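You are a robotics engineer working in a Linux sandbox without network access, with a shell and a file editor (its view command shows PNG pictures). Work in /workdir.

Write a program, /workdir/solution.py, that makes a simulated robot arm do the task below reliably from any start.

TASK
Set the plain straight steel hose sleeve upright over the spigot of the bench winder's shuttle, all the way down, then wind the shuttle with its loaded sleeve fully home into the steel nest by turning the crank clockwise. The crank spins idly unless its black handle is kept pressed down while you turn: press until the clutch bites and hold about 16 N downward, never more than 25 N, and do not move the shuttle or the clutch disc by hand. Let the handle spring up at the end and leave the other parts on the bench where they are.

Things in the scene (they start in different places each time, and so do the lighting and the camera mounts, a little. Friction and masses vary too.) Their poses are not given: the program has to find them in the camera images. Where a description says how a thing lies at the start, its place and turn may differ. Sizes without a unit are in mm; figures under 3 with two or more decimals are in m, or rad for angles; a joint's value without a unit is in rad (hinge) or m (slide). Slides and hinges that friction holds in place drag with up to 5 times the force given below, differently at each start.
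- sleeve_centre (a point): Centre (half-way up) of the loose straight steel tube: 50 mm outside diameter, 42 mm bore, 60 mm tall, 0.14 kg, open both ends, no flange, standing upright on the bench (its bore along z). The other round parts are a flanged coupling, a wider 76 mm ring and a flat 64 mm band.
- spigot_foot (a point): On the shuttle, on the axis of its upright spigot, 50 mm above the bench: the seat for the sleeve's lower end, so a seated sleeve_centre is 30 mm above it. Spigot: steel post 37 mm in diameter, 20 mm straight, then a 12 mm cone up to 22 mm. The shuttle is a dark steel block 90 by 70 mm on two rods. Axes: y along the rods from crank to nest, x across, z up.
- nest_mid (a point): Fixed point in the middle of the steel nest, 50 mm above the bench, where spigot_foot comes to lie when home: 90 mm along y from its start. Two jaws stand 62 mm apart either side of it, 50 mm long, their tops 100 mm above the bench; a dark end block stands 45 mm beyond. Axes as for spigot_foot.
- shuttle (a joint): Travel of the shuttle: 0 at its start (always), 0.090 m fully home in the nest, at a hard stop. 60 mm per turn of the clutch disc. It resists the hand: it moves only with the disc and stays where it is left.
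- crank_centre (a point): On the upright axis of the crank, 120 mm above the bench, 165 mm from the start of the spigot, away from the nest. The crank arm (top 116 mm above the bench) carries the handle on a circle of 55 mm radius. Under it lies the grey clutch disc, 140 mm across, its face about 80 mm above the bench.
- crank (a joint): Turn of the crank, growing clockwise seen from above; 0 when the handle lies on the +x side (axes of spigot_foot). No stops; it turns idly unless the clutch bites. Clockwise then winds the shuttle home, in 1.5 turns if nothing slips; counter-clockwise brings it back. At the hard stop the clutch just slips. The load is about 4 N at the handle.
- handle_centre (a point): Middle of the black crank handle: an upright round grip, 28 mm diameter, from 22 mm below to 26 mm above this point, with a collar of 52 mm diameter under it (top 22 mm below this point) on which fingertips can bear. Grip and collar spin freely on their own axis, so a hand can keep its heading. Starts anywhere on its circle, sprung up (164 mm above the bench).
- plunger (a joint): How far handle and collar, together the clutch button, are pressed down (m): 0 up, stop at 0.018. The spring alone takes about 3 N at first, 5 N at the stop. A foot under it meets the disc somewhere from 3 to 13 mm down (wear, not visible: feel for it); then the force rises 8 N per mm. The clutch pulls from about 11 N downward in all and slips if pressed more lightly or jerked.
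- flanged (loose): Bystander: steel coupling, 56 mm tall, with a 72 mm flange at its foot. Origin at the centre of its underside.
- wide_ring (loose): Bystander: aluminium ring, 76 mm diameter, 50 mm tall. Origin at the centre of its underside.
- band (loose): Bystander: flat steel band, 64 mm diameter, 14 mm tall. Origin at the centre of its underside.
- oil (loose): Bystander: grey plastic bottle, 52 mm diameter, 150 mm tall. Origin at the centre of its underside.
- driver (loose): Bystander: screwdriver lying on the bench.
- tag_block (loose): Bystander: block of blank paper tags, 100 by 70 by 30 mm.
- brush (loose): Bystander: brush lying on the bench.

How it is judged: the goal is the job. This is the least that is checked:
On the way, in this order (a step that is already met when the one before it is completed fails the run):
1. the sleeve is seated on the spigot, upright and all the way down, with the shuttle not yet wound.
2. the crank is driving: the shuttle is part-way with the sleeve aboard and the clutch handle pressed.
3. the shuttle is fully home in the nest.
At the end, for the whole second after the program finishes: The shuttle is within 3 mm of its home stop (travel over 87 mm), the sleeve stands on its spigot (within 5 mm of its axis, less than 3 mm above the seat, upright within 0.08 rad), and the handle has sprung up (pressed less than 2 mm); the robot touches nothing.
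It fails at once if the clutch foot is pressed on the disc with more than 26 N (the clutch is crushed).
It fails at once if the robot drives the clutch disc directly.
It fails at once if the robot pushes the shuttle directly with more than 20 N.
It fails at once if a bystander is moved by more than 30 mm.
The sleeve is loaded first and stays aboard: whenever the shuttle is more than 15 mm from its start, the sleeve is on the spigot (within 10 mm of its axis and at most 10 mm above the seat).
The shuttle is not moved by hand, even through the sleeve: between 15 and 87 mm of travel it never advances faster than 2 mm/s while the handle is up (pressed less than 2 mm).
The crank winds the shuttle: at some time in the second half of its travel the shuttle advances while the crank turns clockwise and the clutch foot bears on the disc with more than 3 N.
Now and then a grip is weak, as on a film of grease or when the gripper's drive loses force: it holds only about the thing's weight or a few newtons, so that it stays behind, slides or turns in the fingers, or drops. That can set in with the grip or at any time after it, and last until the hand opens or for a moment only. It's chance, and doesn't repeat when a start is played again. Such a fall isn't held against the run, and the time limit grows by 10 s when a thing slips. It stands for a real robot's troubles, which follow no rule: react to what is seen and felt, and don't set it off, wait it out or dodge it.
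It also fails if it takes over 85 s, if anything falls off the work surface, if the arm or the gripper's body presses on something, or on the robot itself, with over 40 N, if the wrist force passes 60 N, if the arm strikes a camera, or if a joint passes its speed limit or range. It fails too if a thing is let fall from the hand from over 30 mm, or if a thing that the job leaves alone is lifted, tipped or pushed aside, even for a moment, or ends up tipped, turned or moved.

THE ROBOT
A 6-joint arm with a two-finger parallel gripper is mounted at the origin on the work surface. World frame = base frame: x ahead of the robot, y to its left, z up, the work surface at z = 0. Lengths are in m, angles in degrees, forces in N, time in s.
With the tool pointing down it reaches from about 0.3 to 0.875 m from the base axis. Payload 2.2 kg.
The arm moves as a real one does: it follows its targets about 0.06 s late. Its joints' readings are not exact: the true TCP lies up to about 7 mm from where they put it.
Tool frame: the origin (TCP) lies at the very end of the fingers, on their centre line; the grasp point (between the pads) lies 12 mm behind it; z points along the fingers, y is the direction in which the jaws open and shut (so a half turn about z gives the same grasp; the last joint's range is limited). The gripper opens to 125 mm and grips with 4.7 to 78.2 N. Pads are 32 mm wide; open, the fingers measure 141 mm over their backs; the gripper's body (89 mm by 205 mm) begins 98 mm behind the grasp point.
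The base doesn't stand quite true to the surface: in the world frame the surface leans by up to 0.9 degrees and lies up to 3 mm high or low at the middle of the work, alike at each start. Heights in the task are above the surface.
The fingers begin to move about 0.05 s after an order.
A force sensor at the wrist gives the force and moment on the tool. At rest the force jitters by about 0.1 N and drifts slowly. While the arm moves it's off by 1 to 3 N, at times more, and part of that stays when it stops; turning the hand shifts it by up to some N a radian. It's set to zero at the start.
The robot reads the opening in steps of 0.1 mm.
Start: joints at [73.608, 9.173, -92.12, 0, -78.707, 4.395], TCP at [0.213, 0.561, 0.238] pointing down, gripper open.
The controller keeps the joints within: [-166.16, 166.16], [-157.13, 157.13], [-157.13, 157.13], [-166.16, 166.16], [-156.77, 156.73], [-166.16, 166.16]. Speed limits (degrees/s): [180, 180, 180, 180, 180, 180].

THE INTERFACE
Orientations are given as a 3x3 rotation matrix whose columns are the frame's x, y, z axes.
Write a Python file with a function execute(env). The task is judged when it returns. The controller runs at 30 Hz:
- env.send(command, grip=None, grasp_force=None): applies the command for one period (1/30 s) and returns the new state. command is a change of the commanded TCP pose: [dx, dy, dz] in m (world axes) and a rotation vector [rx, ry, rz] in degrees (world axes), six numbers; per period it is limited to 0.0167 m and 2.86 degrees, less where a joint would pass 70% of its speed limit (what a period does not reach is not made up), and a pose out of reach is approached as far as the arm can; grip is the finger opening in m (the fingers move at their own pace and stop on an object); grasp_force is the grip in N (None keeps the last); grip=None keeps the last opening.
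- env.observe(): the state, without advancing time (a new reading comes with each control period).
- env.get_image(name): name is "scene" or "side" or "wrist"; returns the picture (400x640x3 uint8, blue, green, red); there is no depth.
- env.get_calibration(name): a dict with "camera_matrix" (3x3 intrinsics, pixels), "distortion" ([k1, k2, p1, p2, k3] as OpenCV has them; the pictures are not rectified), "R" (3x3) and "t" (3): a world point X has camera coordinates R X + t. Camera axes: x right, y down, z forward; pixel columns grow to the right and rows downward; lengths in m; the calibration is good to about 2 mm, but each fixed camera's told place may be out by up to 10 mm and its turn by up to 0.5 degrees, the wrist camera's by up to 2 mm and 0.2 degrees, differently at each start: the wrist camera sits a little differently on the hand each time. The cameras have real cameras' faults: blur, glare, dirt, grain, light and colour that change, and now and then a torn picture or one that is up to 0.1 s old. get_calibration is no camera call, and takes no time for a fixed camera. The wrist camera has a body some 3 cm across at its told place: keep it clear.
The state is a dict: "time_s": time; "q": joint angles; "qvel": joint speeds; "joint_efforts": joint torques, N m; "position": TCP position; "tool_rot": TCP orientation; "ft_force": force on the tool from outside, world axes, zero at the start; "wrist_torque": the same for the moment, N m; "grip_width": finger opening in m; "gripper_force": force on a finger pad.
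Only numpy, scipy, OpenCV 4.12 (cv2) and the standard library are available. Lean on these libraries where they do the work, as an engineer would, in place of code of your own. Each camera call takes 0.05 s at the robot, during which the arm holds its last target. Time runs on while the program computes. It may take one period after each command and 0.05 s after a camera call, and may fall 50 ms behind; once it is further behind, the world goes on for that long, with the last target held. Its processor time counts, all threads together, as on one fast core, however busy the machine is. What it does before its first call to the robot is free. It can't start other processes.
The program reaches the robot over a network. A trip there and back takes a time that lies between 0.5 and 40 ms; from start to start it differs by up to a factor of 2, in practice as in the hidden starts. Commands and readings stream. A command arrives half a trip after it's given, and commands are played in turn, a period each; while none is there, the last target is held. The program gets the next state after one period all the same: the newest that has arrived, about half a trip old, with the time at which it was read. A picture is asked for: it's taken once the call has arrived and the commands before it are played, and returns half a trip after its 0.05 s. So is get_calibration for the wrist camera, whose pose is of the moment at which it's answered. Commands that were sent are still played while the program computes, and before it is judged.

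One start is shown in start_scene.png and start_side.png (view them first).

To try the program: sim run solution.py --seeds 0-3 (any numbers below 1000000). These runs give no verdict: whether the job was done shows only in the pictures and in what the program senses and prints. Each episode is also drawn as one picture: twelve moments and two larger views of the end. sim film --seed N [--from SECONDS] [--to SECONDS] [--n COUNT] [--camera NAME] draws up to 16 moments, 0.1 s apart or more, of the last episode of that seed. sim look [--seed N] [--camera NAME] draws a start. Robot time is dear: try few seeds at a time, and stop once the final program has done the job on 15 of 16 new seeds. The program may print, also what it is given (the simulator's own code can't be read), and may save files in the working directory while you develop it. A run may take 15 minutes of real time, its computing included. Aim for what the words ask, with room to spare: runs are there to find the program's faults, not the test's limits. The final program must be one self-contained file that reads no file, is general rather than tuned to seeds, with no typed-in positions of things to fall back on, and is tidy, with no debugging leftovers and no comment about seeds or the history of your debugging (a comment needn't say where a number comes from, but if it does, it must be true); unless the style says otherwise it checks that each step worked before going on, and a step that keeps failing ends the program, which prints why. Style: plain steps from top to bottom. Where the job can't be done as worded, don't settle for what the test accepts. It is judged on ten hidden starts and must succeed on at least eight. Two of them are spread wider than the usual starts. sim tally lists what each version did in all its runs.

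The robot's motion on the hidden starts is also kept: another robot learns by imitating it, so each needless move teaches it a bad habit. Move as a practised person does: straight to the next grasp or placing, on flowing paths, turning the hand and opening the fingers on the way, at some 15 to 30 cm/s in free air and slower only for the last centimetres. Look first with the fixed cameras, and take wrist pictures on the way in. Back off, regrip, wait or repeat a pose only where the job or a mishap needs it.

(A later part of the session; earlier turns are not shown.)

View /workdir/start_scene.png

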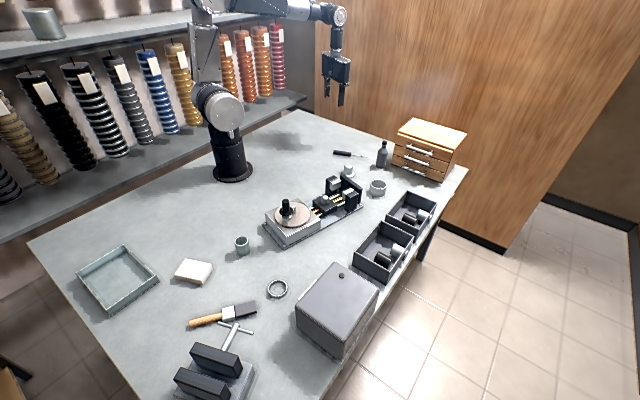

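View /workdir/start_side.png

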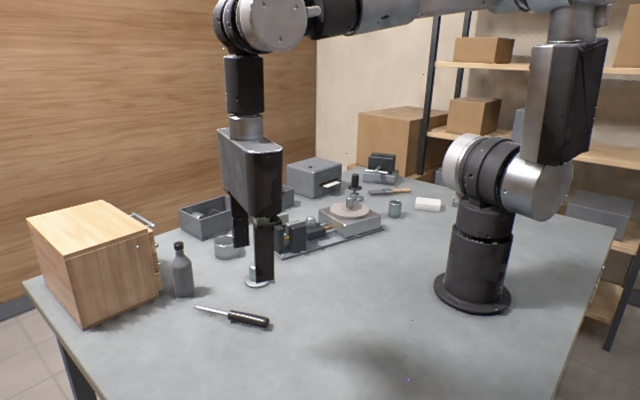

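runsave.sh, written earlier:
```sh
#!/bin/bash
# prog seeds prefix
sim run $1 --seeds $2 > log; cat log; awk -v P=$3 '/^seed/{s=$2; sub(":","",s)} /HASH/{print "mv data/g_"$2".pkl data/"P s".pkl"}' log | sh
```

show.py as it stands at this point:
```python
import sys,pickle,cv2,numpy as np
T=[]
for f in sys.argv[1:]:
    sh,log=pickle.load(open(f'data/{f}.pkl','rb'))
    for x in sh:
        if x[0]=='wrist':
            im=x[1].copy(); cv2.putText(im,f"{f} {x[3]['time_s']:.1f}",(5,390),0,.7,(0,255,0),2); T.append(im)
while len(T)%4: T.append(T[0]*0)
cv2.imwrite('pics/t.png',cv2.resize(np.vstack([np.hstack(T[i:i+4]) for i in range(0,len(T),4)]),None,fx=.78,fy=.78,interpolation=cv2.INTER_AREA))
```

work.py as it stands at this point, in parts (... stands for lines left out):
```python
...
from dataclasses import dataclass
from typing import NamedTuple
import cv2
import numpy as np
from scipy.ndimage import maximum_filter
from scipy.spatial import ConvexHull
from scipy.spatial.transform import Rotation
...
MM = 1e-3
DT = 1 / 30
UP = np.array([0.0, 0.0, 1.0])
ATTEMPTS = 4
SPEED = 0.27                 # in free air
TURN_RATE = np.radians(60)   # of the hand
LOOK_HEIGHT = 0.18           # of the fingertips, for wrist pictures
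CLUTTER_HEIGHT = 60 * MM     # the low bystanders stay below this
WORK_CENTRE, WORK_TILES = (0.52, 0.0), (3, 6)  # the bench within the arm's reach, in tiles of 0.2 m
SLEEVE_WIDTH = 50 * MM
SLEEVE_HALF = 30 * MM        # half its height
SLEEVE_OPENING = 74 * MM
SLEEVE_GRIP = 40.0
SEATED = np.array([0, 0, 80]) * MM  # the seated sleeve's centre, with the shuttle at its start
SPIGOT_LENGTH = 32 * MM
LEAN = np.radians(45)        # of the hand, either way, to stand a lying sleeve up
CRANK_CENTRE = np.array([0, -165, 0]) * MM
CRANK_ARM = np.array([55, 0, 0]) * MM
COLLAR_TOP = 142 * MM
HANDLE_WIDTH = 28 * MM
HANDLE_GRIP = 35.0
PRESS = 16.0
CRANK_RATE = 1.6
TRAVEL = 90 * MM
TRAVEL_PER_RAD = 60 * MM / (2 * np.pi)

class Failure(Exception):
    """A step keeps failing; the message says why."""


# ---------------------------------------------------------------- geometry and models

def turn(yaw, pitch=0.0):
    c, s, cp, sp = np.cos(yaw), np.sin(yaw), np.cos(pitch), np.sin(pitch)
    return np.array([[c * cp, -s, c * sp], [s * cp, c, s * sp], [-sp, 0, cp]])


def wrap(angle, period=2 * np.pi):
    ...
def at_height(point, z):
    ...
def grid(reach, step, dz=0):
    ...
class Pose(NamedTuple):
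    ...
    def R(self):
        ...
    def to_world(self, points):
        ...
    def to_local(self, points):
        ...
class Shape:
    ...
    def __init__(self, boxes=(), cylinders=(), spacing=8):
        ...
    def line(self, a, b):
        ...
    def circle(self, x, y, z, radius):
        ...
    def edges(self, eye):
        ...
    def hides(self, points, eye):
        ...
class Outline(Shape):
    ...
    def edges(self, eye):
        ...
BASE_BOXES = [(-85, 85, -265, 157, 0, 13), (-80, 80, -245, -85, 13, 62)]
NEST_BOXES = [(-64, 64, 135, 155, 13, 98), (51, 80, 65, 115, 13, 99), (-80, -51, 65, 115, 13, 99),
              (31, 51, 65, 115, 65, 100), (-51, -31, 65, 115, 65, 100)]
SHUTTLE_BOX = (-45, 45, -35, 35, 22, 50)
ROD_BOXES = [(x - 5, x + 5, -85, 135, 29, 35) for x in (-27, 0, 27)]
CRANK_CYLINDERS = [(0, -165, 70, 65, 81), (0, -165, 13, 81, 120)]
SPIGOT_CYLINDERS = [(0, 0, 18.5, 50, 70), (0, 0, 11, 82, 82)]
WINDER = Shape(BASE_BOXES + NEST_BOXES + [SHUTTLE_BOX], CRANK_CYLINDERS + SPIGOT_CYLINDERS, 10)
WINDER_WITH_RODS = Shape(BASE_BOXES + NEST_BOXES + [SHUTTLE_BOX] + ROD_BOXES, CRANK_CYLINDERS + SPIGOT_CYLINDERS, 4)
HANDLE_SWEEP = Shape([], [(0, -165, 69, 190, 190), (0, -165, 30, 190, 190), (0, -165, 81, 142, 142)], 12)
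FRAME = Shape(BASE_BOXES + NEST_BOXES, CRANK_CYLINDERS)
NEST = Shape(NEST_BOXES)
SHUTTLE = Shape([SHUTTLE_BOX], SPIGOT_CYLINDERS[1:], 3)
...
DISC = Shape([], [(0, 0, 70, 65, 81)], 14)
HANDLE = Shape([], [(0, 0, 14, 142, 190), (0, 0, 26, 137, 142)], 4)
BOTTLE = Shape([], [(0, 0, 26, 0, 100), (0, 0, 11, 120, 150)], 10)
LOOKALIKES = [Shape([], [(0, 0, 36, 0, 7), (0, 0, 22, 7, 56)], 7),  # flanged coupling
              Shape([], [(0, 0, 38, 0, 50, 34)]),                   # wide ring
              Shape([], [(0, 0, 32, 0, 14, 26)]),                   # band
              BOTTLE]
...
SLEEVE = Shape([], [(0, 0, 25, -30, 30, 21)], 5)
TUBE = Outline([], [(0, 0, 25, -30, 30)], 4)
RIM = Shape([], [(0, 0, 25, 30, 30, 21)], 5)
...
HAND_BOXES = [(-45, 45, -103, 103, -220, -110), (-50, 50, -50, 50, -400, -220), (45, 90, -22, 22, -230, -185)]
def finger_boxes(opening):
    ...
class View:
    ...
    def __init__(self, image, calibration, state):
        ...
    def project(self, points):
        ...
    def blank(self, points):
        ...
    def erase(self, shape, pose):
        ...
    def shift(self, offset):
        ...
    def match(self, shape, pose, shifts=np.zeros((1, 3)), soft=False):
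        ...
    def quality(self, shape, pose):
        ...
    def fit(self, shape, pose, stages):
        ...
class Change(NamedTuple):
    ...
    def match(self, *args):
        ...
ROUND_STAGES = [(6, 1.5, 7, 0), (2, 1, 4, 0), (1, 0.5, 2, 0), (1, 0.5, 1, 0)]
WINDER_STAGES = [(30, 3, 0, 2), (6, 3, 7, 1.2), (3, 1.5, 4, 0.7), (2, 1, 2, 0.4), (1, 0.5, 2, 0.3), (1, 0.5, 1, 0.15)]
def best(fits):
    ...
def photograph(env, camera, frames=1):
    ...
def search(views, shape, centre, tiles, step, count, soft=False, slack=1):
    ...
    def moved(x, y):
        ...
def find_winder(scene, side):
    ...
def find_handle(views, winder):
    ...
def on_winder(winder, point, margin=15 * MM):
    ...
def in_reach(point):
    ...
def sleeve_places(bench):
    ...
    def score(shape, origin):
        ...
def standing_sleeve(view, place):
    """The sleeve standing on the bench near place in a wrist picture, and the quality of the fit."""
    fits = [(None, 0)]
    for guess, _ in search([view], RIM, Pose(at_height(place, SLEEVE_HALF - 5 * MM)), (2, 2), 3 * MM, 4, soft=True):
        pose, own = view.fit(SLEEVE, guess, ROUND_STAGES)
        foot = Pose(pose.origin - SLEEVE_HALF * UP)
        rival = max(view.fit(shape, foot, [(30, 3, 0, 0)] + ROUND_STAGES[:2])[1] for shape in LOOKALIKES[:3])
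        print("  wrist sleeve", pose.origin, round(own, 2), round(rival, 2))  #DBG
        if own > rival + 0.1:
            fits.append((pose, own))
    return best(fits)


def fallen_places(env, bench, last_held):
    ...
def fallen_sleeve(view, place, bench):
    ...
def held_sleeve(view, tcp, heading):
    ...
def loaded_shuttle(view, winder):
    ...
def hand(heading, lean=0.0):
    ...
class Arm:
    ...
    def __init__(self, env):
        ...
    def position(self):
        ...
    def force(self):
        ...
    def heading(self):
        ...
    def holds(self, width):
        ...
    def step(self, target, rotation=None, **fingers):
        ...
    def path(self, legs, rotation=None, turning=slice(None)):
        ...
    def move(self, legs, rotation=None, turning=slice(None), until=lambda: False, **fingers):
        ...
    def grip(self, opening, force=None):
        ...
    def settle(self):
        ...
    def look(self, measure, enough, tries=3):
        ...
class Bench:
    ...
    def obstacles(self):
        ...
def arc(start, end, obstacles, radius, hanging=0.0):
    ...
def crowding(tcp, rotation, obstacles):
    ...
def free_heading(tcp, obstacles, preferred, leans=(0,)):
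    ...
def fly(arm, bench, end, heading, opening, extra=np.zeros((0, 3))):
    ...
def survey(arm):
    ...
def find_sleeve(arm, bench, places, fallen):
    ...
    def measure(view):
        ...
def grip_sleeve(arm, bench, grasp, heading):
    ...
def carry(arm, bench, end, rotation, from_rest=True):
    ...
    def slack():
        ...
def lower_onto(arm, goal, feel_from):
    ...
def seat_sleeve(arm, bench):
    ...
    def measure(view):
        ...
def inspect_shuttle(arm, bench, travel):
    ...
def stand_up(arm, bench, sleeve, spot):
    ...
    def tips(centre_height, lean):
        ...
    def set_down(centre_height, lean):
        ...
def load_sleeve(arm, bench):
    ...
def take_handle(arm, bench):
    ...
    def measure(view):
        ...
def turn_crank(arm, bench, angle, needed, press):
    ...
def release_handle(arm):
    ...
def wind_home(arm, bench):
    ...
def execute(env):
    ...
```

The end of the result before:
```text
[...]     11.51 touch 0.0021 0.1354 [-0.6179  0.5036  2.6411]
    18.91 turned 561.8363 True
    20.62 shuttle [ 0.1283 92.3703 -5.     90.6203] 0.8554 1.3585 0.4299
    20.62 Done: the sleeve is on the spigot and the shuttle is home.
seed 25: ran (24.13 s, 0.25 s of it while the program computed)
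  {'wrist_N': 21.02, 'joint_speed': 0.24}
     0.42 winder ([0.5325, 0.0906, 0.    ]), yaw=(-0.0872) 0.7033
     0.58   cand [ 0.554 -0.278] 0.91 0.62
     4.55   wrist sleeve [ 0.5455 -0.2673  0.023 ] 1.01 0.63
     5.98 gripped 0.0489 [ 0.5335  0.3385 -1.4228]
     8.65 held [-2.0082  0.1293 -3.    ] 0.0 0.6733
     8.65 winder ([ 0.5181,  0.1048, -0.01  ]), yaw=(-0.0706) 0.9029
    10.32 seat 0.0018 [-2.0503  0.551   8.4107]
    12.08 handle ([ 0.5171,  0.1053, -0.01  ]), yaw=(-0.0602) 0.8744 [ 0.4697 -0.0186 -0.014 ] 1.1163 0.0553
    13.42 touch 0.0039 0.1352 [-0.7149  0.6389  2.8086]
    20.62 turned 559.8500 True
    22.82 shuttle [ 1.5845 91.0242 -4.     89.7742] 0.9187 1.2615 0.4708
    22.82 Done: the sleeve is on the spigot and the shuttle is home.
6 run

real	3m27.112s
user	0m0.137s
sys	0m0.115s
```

```bash
cd /workdir; cat > stats.py <<'E'
import sys,pickle,numpy as np
for f in sys.argv[1:]:
    sh,log=pickle.load(open(f'data/{f}.pkl','rb'))
    t=np.array([s['time_s'] for _,_,s in log]); F=np.array([s['ft_force'] for _,_,s in log]); p=np.array([s['position'] for _,_,s in log]); g=np.array([s['grip_width'] for _,_,s in log]); gf=np.array([s['gripper_force'] for _,_,s in log]); q=np.array([s['q'] for _,_,s in log])
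    v=np.r_[0,np.linalg.norm(np.diff(p[:,:2],axis=0),axis=1)*30]
    m=(abs(g-.028)<.004)&(v>.04)&(F[:,2]>8)
    want=np.array([k.get('grip')==0 for _,k,_ in log]); hold=(abs(g-.0495)<.0015)
    weak=((gf<15)&(gf>.5)&(hold|m)).sum()
    print(f,'Fz min/mean/max',*(np.round([F[m,2].min(),F[m,2].mean(),F[:,2].max()],1) if m.any() else []),'weak',weak,'q6',q[:,5].min().round(),q[:,5].max().round(),'q5',q[:,4].min().round(),q[:,4].max().round(),'q4',abs(q[:,3]).max().round())
E
python3 stats.py r2{0..5}; python3 plot.py r23 r24
cat work.py tail.py tail_drop.py > dev.py; ./runsave.sh dev.py 10,11,13,15 d | grep -v -e cand -e 'wrist sleeve' -e bottle -e drawn -e HASH -e printed| sed 's/np.float64//g; s/Pose(origin=array//; s/, pitch=0.0)//; s/array//g' | sed -E 's/([0-9]\.[0-9]{4})[0-9]+/\1/g; s/peaks .*: \{/{/'; python3 stats.py d10 d11 d13 d15; python3 show.py d10 d11 d13 d15
```

View /workdir/pics/p.png

View /workdir/pics/t.png

```text
r20 Fz min/mean/max 13.4 16.3 20.3 weak 0 q6 -103.0 4.0 q5 -79.0 -56.0 q4 0.0
r21 Fz min/mean/max 14.3 16.3 18.2 weak 1 q6 -118.0 4.0 q5 -85.0 -55.0 q4 0.0
r22 Fz min/mean/max 14.2 16.2 18.6 weak 0 q6 -141.0 4.0 q5 -84.0 -55.0 q4 0.0
r23 Fz min/mean/max 12.0 16.3 21.1 weak 1 q6 -95.0 4.0 q5 -79.0 -56.0 q4 1.0
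r24 Fz min/mean/max 13.5 16.4 20.3 weak 1 q6 -108.0 4.0 q5 -79.0 -53.0 q4 0.0
r25 Fz min/mean/max 14.5 16.2 20.6 weak 1 q6 -107.0 4.0 q5 -79.0 -57.0 q4 0.0
seed 10: ran (31.6 s, 2.08 s of it while the program computed)
  {'wrist_N': 18.99, 'joint_speed': 0.22}
     0.35 winder ([0.5843, 0.0804, 0.    ]), yaw=(-0.2181) 0.7298
     4.42 look measure 1.05
     5.93 gripped 0.0495 [-0.1143  0.832   0.5324]
    FORCED DROP 0.05 6.7333 [ 0.5561 -0.242   0.1645]
     7.17 The sleeve has slipped; looking for it.
     8.61   tubes [(([ 0.611, -0.16 ,  0.079]), ([ 35., -17.]), 0.42), (([ 0.611, -0.156,  0.084]), ([ 48., -25.]), 0.41), (([ 0.612, -0.17 ,  0.049]), ([30., -5.]), 0.44)]
     8.61 look measure 0.37
     9.22   tubes [(([ 0.603, -0.163,  0.085]), ([31.,  1.]), 0.35), (([ 0.602, -0.175,  0.05 ]), ([31., 22.]), 0.45), (([ 0.598, -0.176,  0.054]), ([12., 52.]), 0.4)]
     9.22 look measure 0.36
    10.47   fallen [ 0.5525 -0.3275  0.025 ] 0.9140
    11.58 look measure 1.16
    13.15 gripped 0.0500 [-0.3321  0.0364 -1.0931]
    15.92 held [-2.3886 -1.292   0.    ] 0.0 0.7941
    15.92 winder ([ 0.5732,  0.0758, -0.009 ]), yaw=(-0.1972) 0.9117
    15.92 look measure 0.91
    17.82 seat -0.0014 [-2.5589  0.9679  9.348 ]
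    19.60 handle ([ 0.5697,  0.0748, -0.013 ]), yaw=(-0.1998) 0.8277 [ 0.5925 -0.0714 -0.012 ] 0.8386 0.0577
    19.60 look measure 0.69
    20.83 touch 0.0062 0.1346 [-0.5086  0.6125  2.9118]
    28.23 turned 559.8500 True
    30.24 shuttle [ 1.6325 92.2921 -2.     90.0421] 0.9059 1.3801 0.5221
    30.24 look <lambda> 0.91
    30.24 Done: the sleeve is on the spigot and the shuttle is home.
seed 11: stopped at 21.97 s: the force at the wrist passed 60 N (21.97 s, 4.49 s of it while the program computed)
  {'wrist_N': 65.0, 'joint_speed': 0.37}
     0.42 winder ([0.5304, 0.134 , 0.    ]), yaw=(-0.2967) 0.7065
     4.45 look measure 1.02
     5.97 gripped 0.0497 [-0.2161  0.3433  1.5953]
    FORCED DROP 0.9 8.2667 [0.5183 0.1007 0.2401]
     8.70 The sleeve has slipped; looking for it.
    10.00 shuttle [ 0.0057 60.9567  3.     64.9567] 0.4165 0.6238 0.1825
    10.00 look <lambda> 0.42
    10.22 shuttle [  1.2448  18.8948 -14.      16.1448] 0.4278 0.4254 0.3318
    10.22 look <lambda> 0.43
    10.52 shuttle [ 2.0264 18.1145 -3.     16.3645] 0.4323 0.3844 0.2770
    10.52 look <lambda> 0.38
    11.84   tubes [(([0.518, 0.102, 0.063]), ([ 75., 110.]), 0.64), (([0.483, 0.115, 0.088]), ([158.,  69.]), 0.58), (([0.471, 0.119, 0.072]), ([ 76., -73.]), 0.62)]
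    11.84 look measure 0.54
    12.65   tubes [(([0.517, 0.099, 0.056]), ([ 72., -77.]), 0.58), (([0.581, 0.135, 0.055]), ([ 66., -52.]), 0.55), (([0.474, 0.121, 0.08 ]), ([ 76., 106.]), 0.63)]
    12.65 look measure 0.53
    14.13   fallen [0.4125 0.4125 0.025 ] 0.4026
    16.02   tubes [(([0.472, 0.393, 0.016]), ([104.,  90.]), 0.54), (([0.47 , 0.392, 0.017]), ([111.,  90.]), 0.55), (([0.471, 0.392, 0.016]), ([105.,  90.]), 0.54)]
    16.02 look measure 0.44
    16.43   tubes [(([0.472, 0.392, 0.015]), ([103.,  90.]), 0.56), (([0.471, 0.393, 0.016]), ([103.,  90.]), 0.56), (([0.471, 0.391, 0.014]), ([111.,  90.]), 0.56)]
    16.43 look measure 0.44
    16.43   fallen [0.5158 0.0862 0.    ] 0.39
    18.77   tubes [(([0.577, 0.133, 0.072]), ([ 57., -34.]), 0.5), (([0.493, 0.019, 0.072]), ([19., 58.]), 0.46), (([0.478, 0.106, 0.071]), ([-1., 46.]), 0.48)]
    18.77 look measure 0.41
    19.56   tubes [(([0.577, 0.133, 0.07 ]), ([ 56., -34.]), 0.53), (([0.48 , 0.109, 0.084]), ([161.,  67.]), 0.58), (([0.517, 0.096, 0.049]), ([ 75., -77.]), 0.6)]
    19.56 look measure 0.5
    19.56   fallen [0.5509 0.201  0.    ] 0.39
    21.09   tubes [(([0.57 , 0.241, 0.049]), ([ 72., -67.]), 0.67), (([0.571, 0.247, 0.051]), ([ 72., -62.]), 0.65), (([0.571, 0.245, 0.048]), ([ 72., 110.]), 0.69)]
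    21.09 look measure 0.59
    21.09 The sleeve has fallen over; standing it up.
seed 13: ran (47.27 s, 2.24 s of it while the program computed)
  {'wrist_N': 20.03, 'joint_speed': 0.49}
     0.39 winder ([0.6373, 0.0744, 0.    ]), yaw=(-0.1570) 0.6217
     4.75 look measure 1.06
     6.23 gripped 0.0485 [ 0.8576 -0.4176 -0.4668]
    FORCED DROP 0.3 7.5333 [ 0.5571 -0.2276  0.2337]
     7.97 The sleeve has slipped; looking for it.
     9.53   tubes [(([ 0.599, -0.111,  0.048]), ([64., 17.]), 0.42), (([ 0.6  , -0.107,  0.044]), ([45., 15.]), 0.47), (([ 0.627, -0.125,  0.081]), ([48., 55.]), 0.43)]
     9.53 look measure 0.37
    10.18   tubes [(([ 0.597, -0.109,  0.054]), ([54., 15.]), 0.44), (([ 0.604, -0.106,  0.054]), ([130.,   9.]), 0.42), (([ 0.601, -0.106,  0.051]), ([102.,   5.]), 0.45)]
    10.18 look measure 0.39
    11.33   fallen [ 0.5025 -0.3925  0.025 ] 0.5889
    13.13   tubes [(([ 0.512, -0.399,  0.019]), ([43., 90.]), 0.78), (([ 0.494, -0.379,  0.011]), ([39., 90.]), 0.74), (([ 0.495, -0.38 ,  0.011]), ([35., 90.]), 0.67)]
    13.13 look measure 0.68
    13.13 The sleeve has fallen over; standing it up.
    15.00 gripped 0.0502 [ 0.2293  0.6035 -0.1585]
    26.82 look measure 1.26
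    28.45 gripped 0.0485 [ 0.4082 -0.6346 -0.2388]
    31.33 held [ 0.3261 -1.1529 -1.    ] 0.0 0.9805
    31.39 winder ([ 0.633 ,  0.0821, -0.009 ]), yaw=(-0.1300) 0.8288
    31.39 look measure 0.83
    33.26 seat 0.0001 [-2.5492  0.4207 11.2018]
    35.29 handle ([ 0.6333,  0.0841, -0.011 ]), yaw=(-0.1326) 0.7782 [ 0.5611 -0.1038 -0.012 ] 0.9970 0.0559
    35.29 look measure 0.78
    36.56 touch 0.0044 0.1347 [-0.3851  0.3493  2.941 ]
    43.99 turned 561.8363 True
    45.95 shuttle [ 1.5966 91.6549 -2.     89.9049] 0.9358 1.3849 0.4943
    45.95 look <lambda> 0.94
    45.95 Done: the sleeve is on the spigot and the shuttle is home.
seed 15: ran (32.54 s, 5.97 s of it while the program computed)
  {'wrist_N': 4.29, 'joint_speed': 0.28}
     0.37 winder ([0.5743, 0.0544, 0.    ]), yaw=(-0.2792) 0.7136
     5.02 look measure 1.0
     6.48 gripped 0.0487 [-0.3869  0.0449 -1.2956]
    FORCED DROP 0.7 8.6833 [ 0.528  -0.0986  0.2496]
     9.12 The sleeve has slipped; looking for it.
    10.72   tubes [(([0.549, 0.009, 0.061]), ([ 75., -79.]), 0.64)]
    10.72 look measure 0.54
    11.57   tubes [(([ 0.497, -0.055,  0.045]), ([17., 52.]), 0.56), (([0.547, 0.   , 0.047]), ([ 76., -75.]), 0.67)]
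    11.57 look measure 0.57
    11.57 The sleeve has fallen over; standing it up.
    13.37 gripped 0.0042 [-0.3503 -0.0404  0.0003]
    15.59   tubes [(([ 0.503, -0.043,  0.073]), ([28., 36.]), 0.54), (([ 0.5  , -0.046,  0.062]), ([27., 40.]), 0.55), (([ 0.509, -0.044,  0.066]), ([20., 36.]), 0.53)]
    15.59 look measure 0.45
    16.27   tubes [(([0.545, 0.006, 0.062]), ([ 75., 104.]), 0.67), (([0.546, 0.003, 0.044]), ([ 75., -83.]), 0.75)]
    16.27 look measure 0.65
    16.27 The sleeve has fallen over; standing it up.
    18.03 gripped 0.0042 [-0.0617 -0.0689  0.1635]
    20.02   tubes [(([ 0.503, -0.046,  0.058]), ([27., 36.]), 0.54), (([ 0.489, -0.053,  0.049]), ([37., 40.]), 0.57), (([ 0.506, -0.043,  0.071]), ([26., 36.]), 0.55)]
    20.02 look measure 0.45
    20.68   tubes [(([ 0.504, -0.045,  0.066]), ([26., 36.]), 0.55), (([ 0.489, -0.053,  0.05 ]), ([37., 40.]), 0.57), (([ 0.504, -0.044,  0.071]), ([27., 36.]), 0.56)]
    20.68 look measure 0.47
    22.02   fallen [0.5605 0.0063 0.    ] 0.39
    23.07   tubes [(([ 0.504, -0.042,  0.076]), ([27., 38.]), 0.56), (([ 0.503, -0.045,  0.066]), ([22., 46.]), 0.56), (([ 0.502, -0.051,  0.055]), ([13., 52.]), 0.53)]
    23.07 look measure 0.54
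    23.72   tubes [(([ 0.504, -0.042,  0.075]), ([26., 38.]), 0.58), (([ 0.502, -0.045,  0.066]), ([24., 42.]), 0.57), (([0.548, 0.009, 0.062]), ([ 76., 100.]), 0.66)]
    23.72 look measure 0.56
    23.72 The sleeve has fallen over; standing it up.
    25.45 gripped 0.0042 [ 0.0566 -0.1362 -0.0167]
    27.43   tubes [(([ 0.499, -0.049,  0.054]), ([29., 38.]), 0.55), (([ 0.501, -0.045,  0.064]), ([29., 36.]), 0.57), (([ 0.502, -0.043,  0.074]), ([31., 36.]), 0.58)]
    27.43 look measure 0.56
    27.43 The sleeve has fallen over; standing it up.
    29.16 gripped 0.0042 [-0.279  -0.0924 -0.3047]
    31.23   tubes [(([0.547, 0.004, 0.045]), ([ 76., 108.]), 0.7)]
    31.23 look measure 0.6
    31.23 Stopped: the sleeve keeps slipping out of the fingers.
4 run
d10 Fz min/mean/max 14.2 15.9 18.0 weak 1 q6 -105.0 4.0 q5 -79.0 -57.0 q4 1.0
d11 Fz min/mean/max weak 1 q6 -104.0 4.0 q5 -84.0 -53.0 q4 0.0
d13 Fz min/mean/max 13.7 16.3 18.8 weak 0 q6 -119.0 4.0 q5 -96.0 -54.0 q4 56.0
d15 Fz min/mean/max weak 3 q6 -119.0 4.0 q5 -82.0 -56.0 q4 0.0
```

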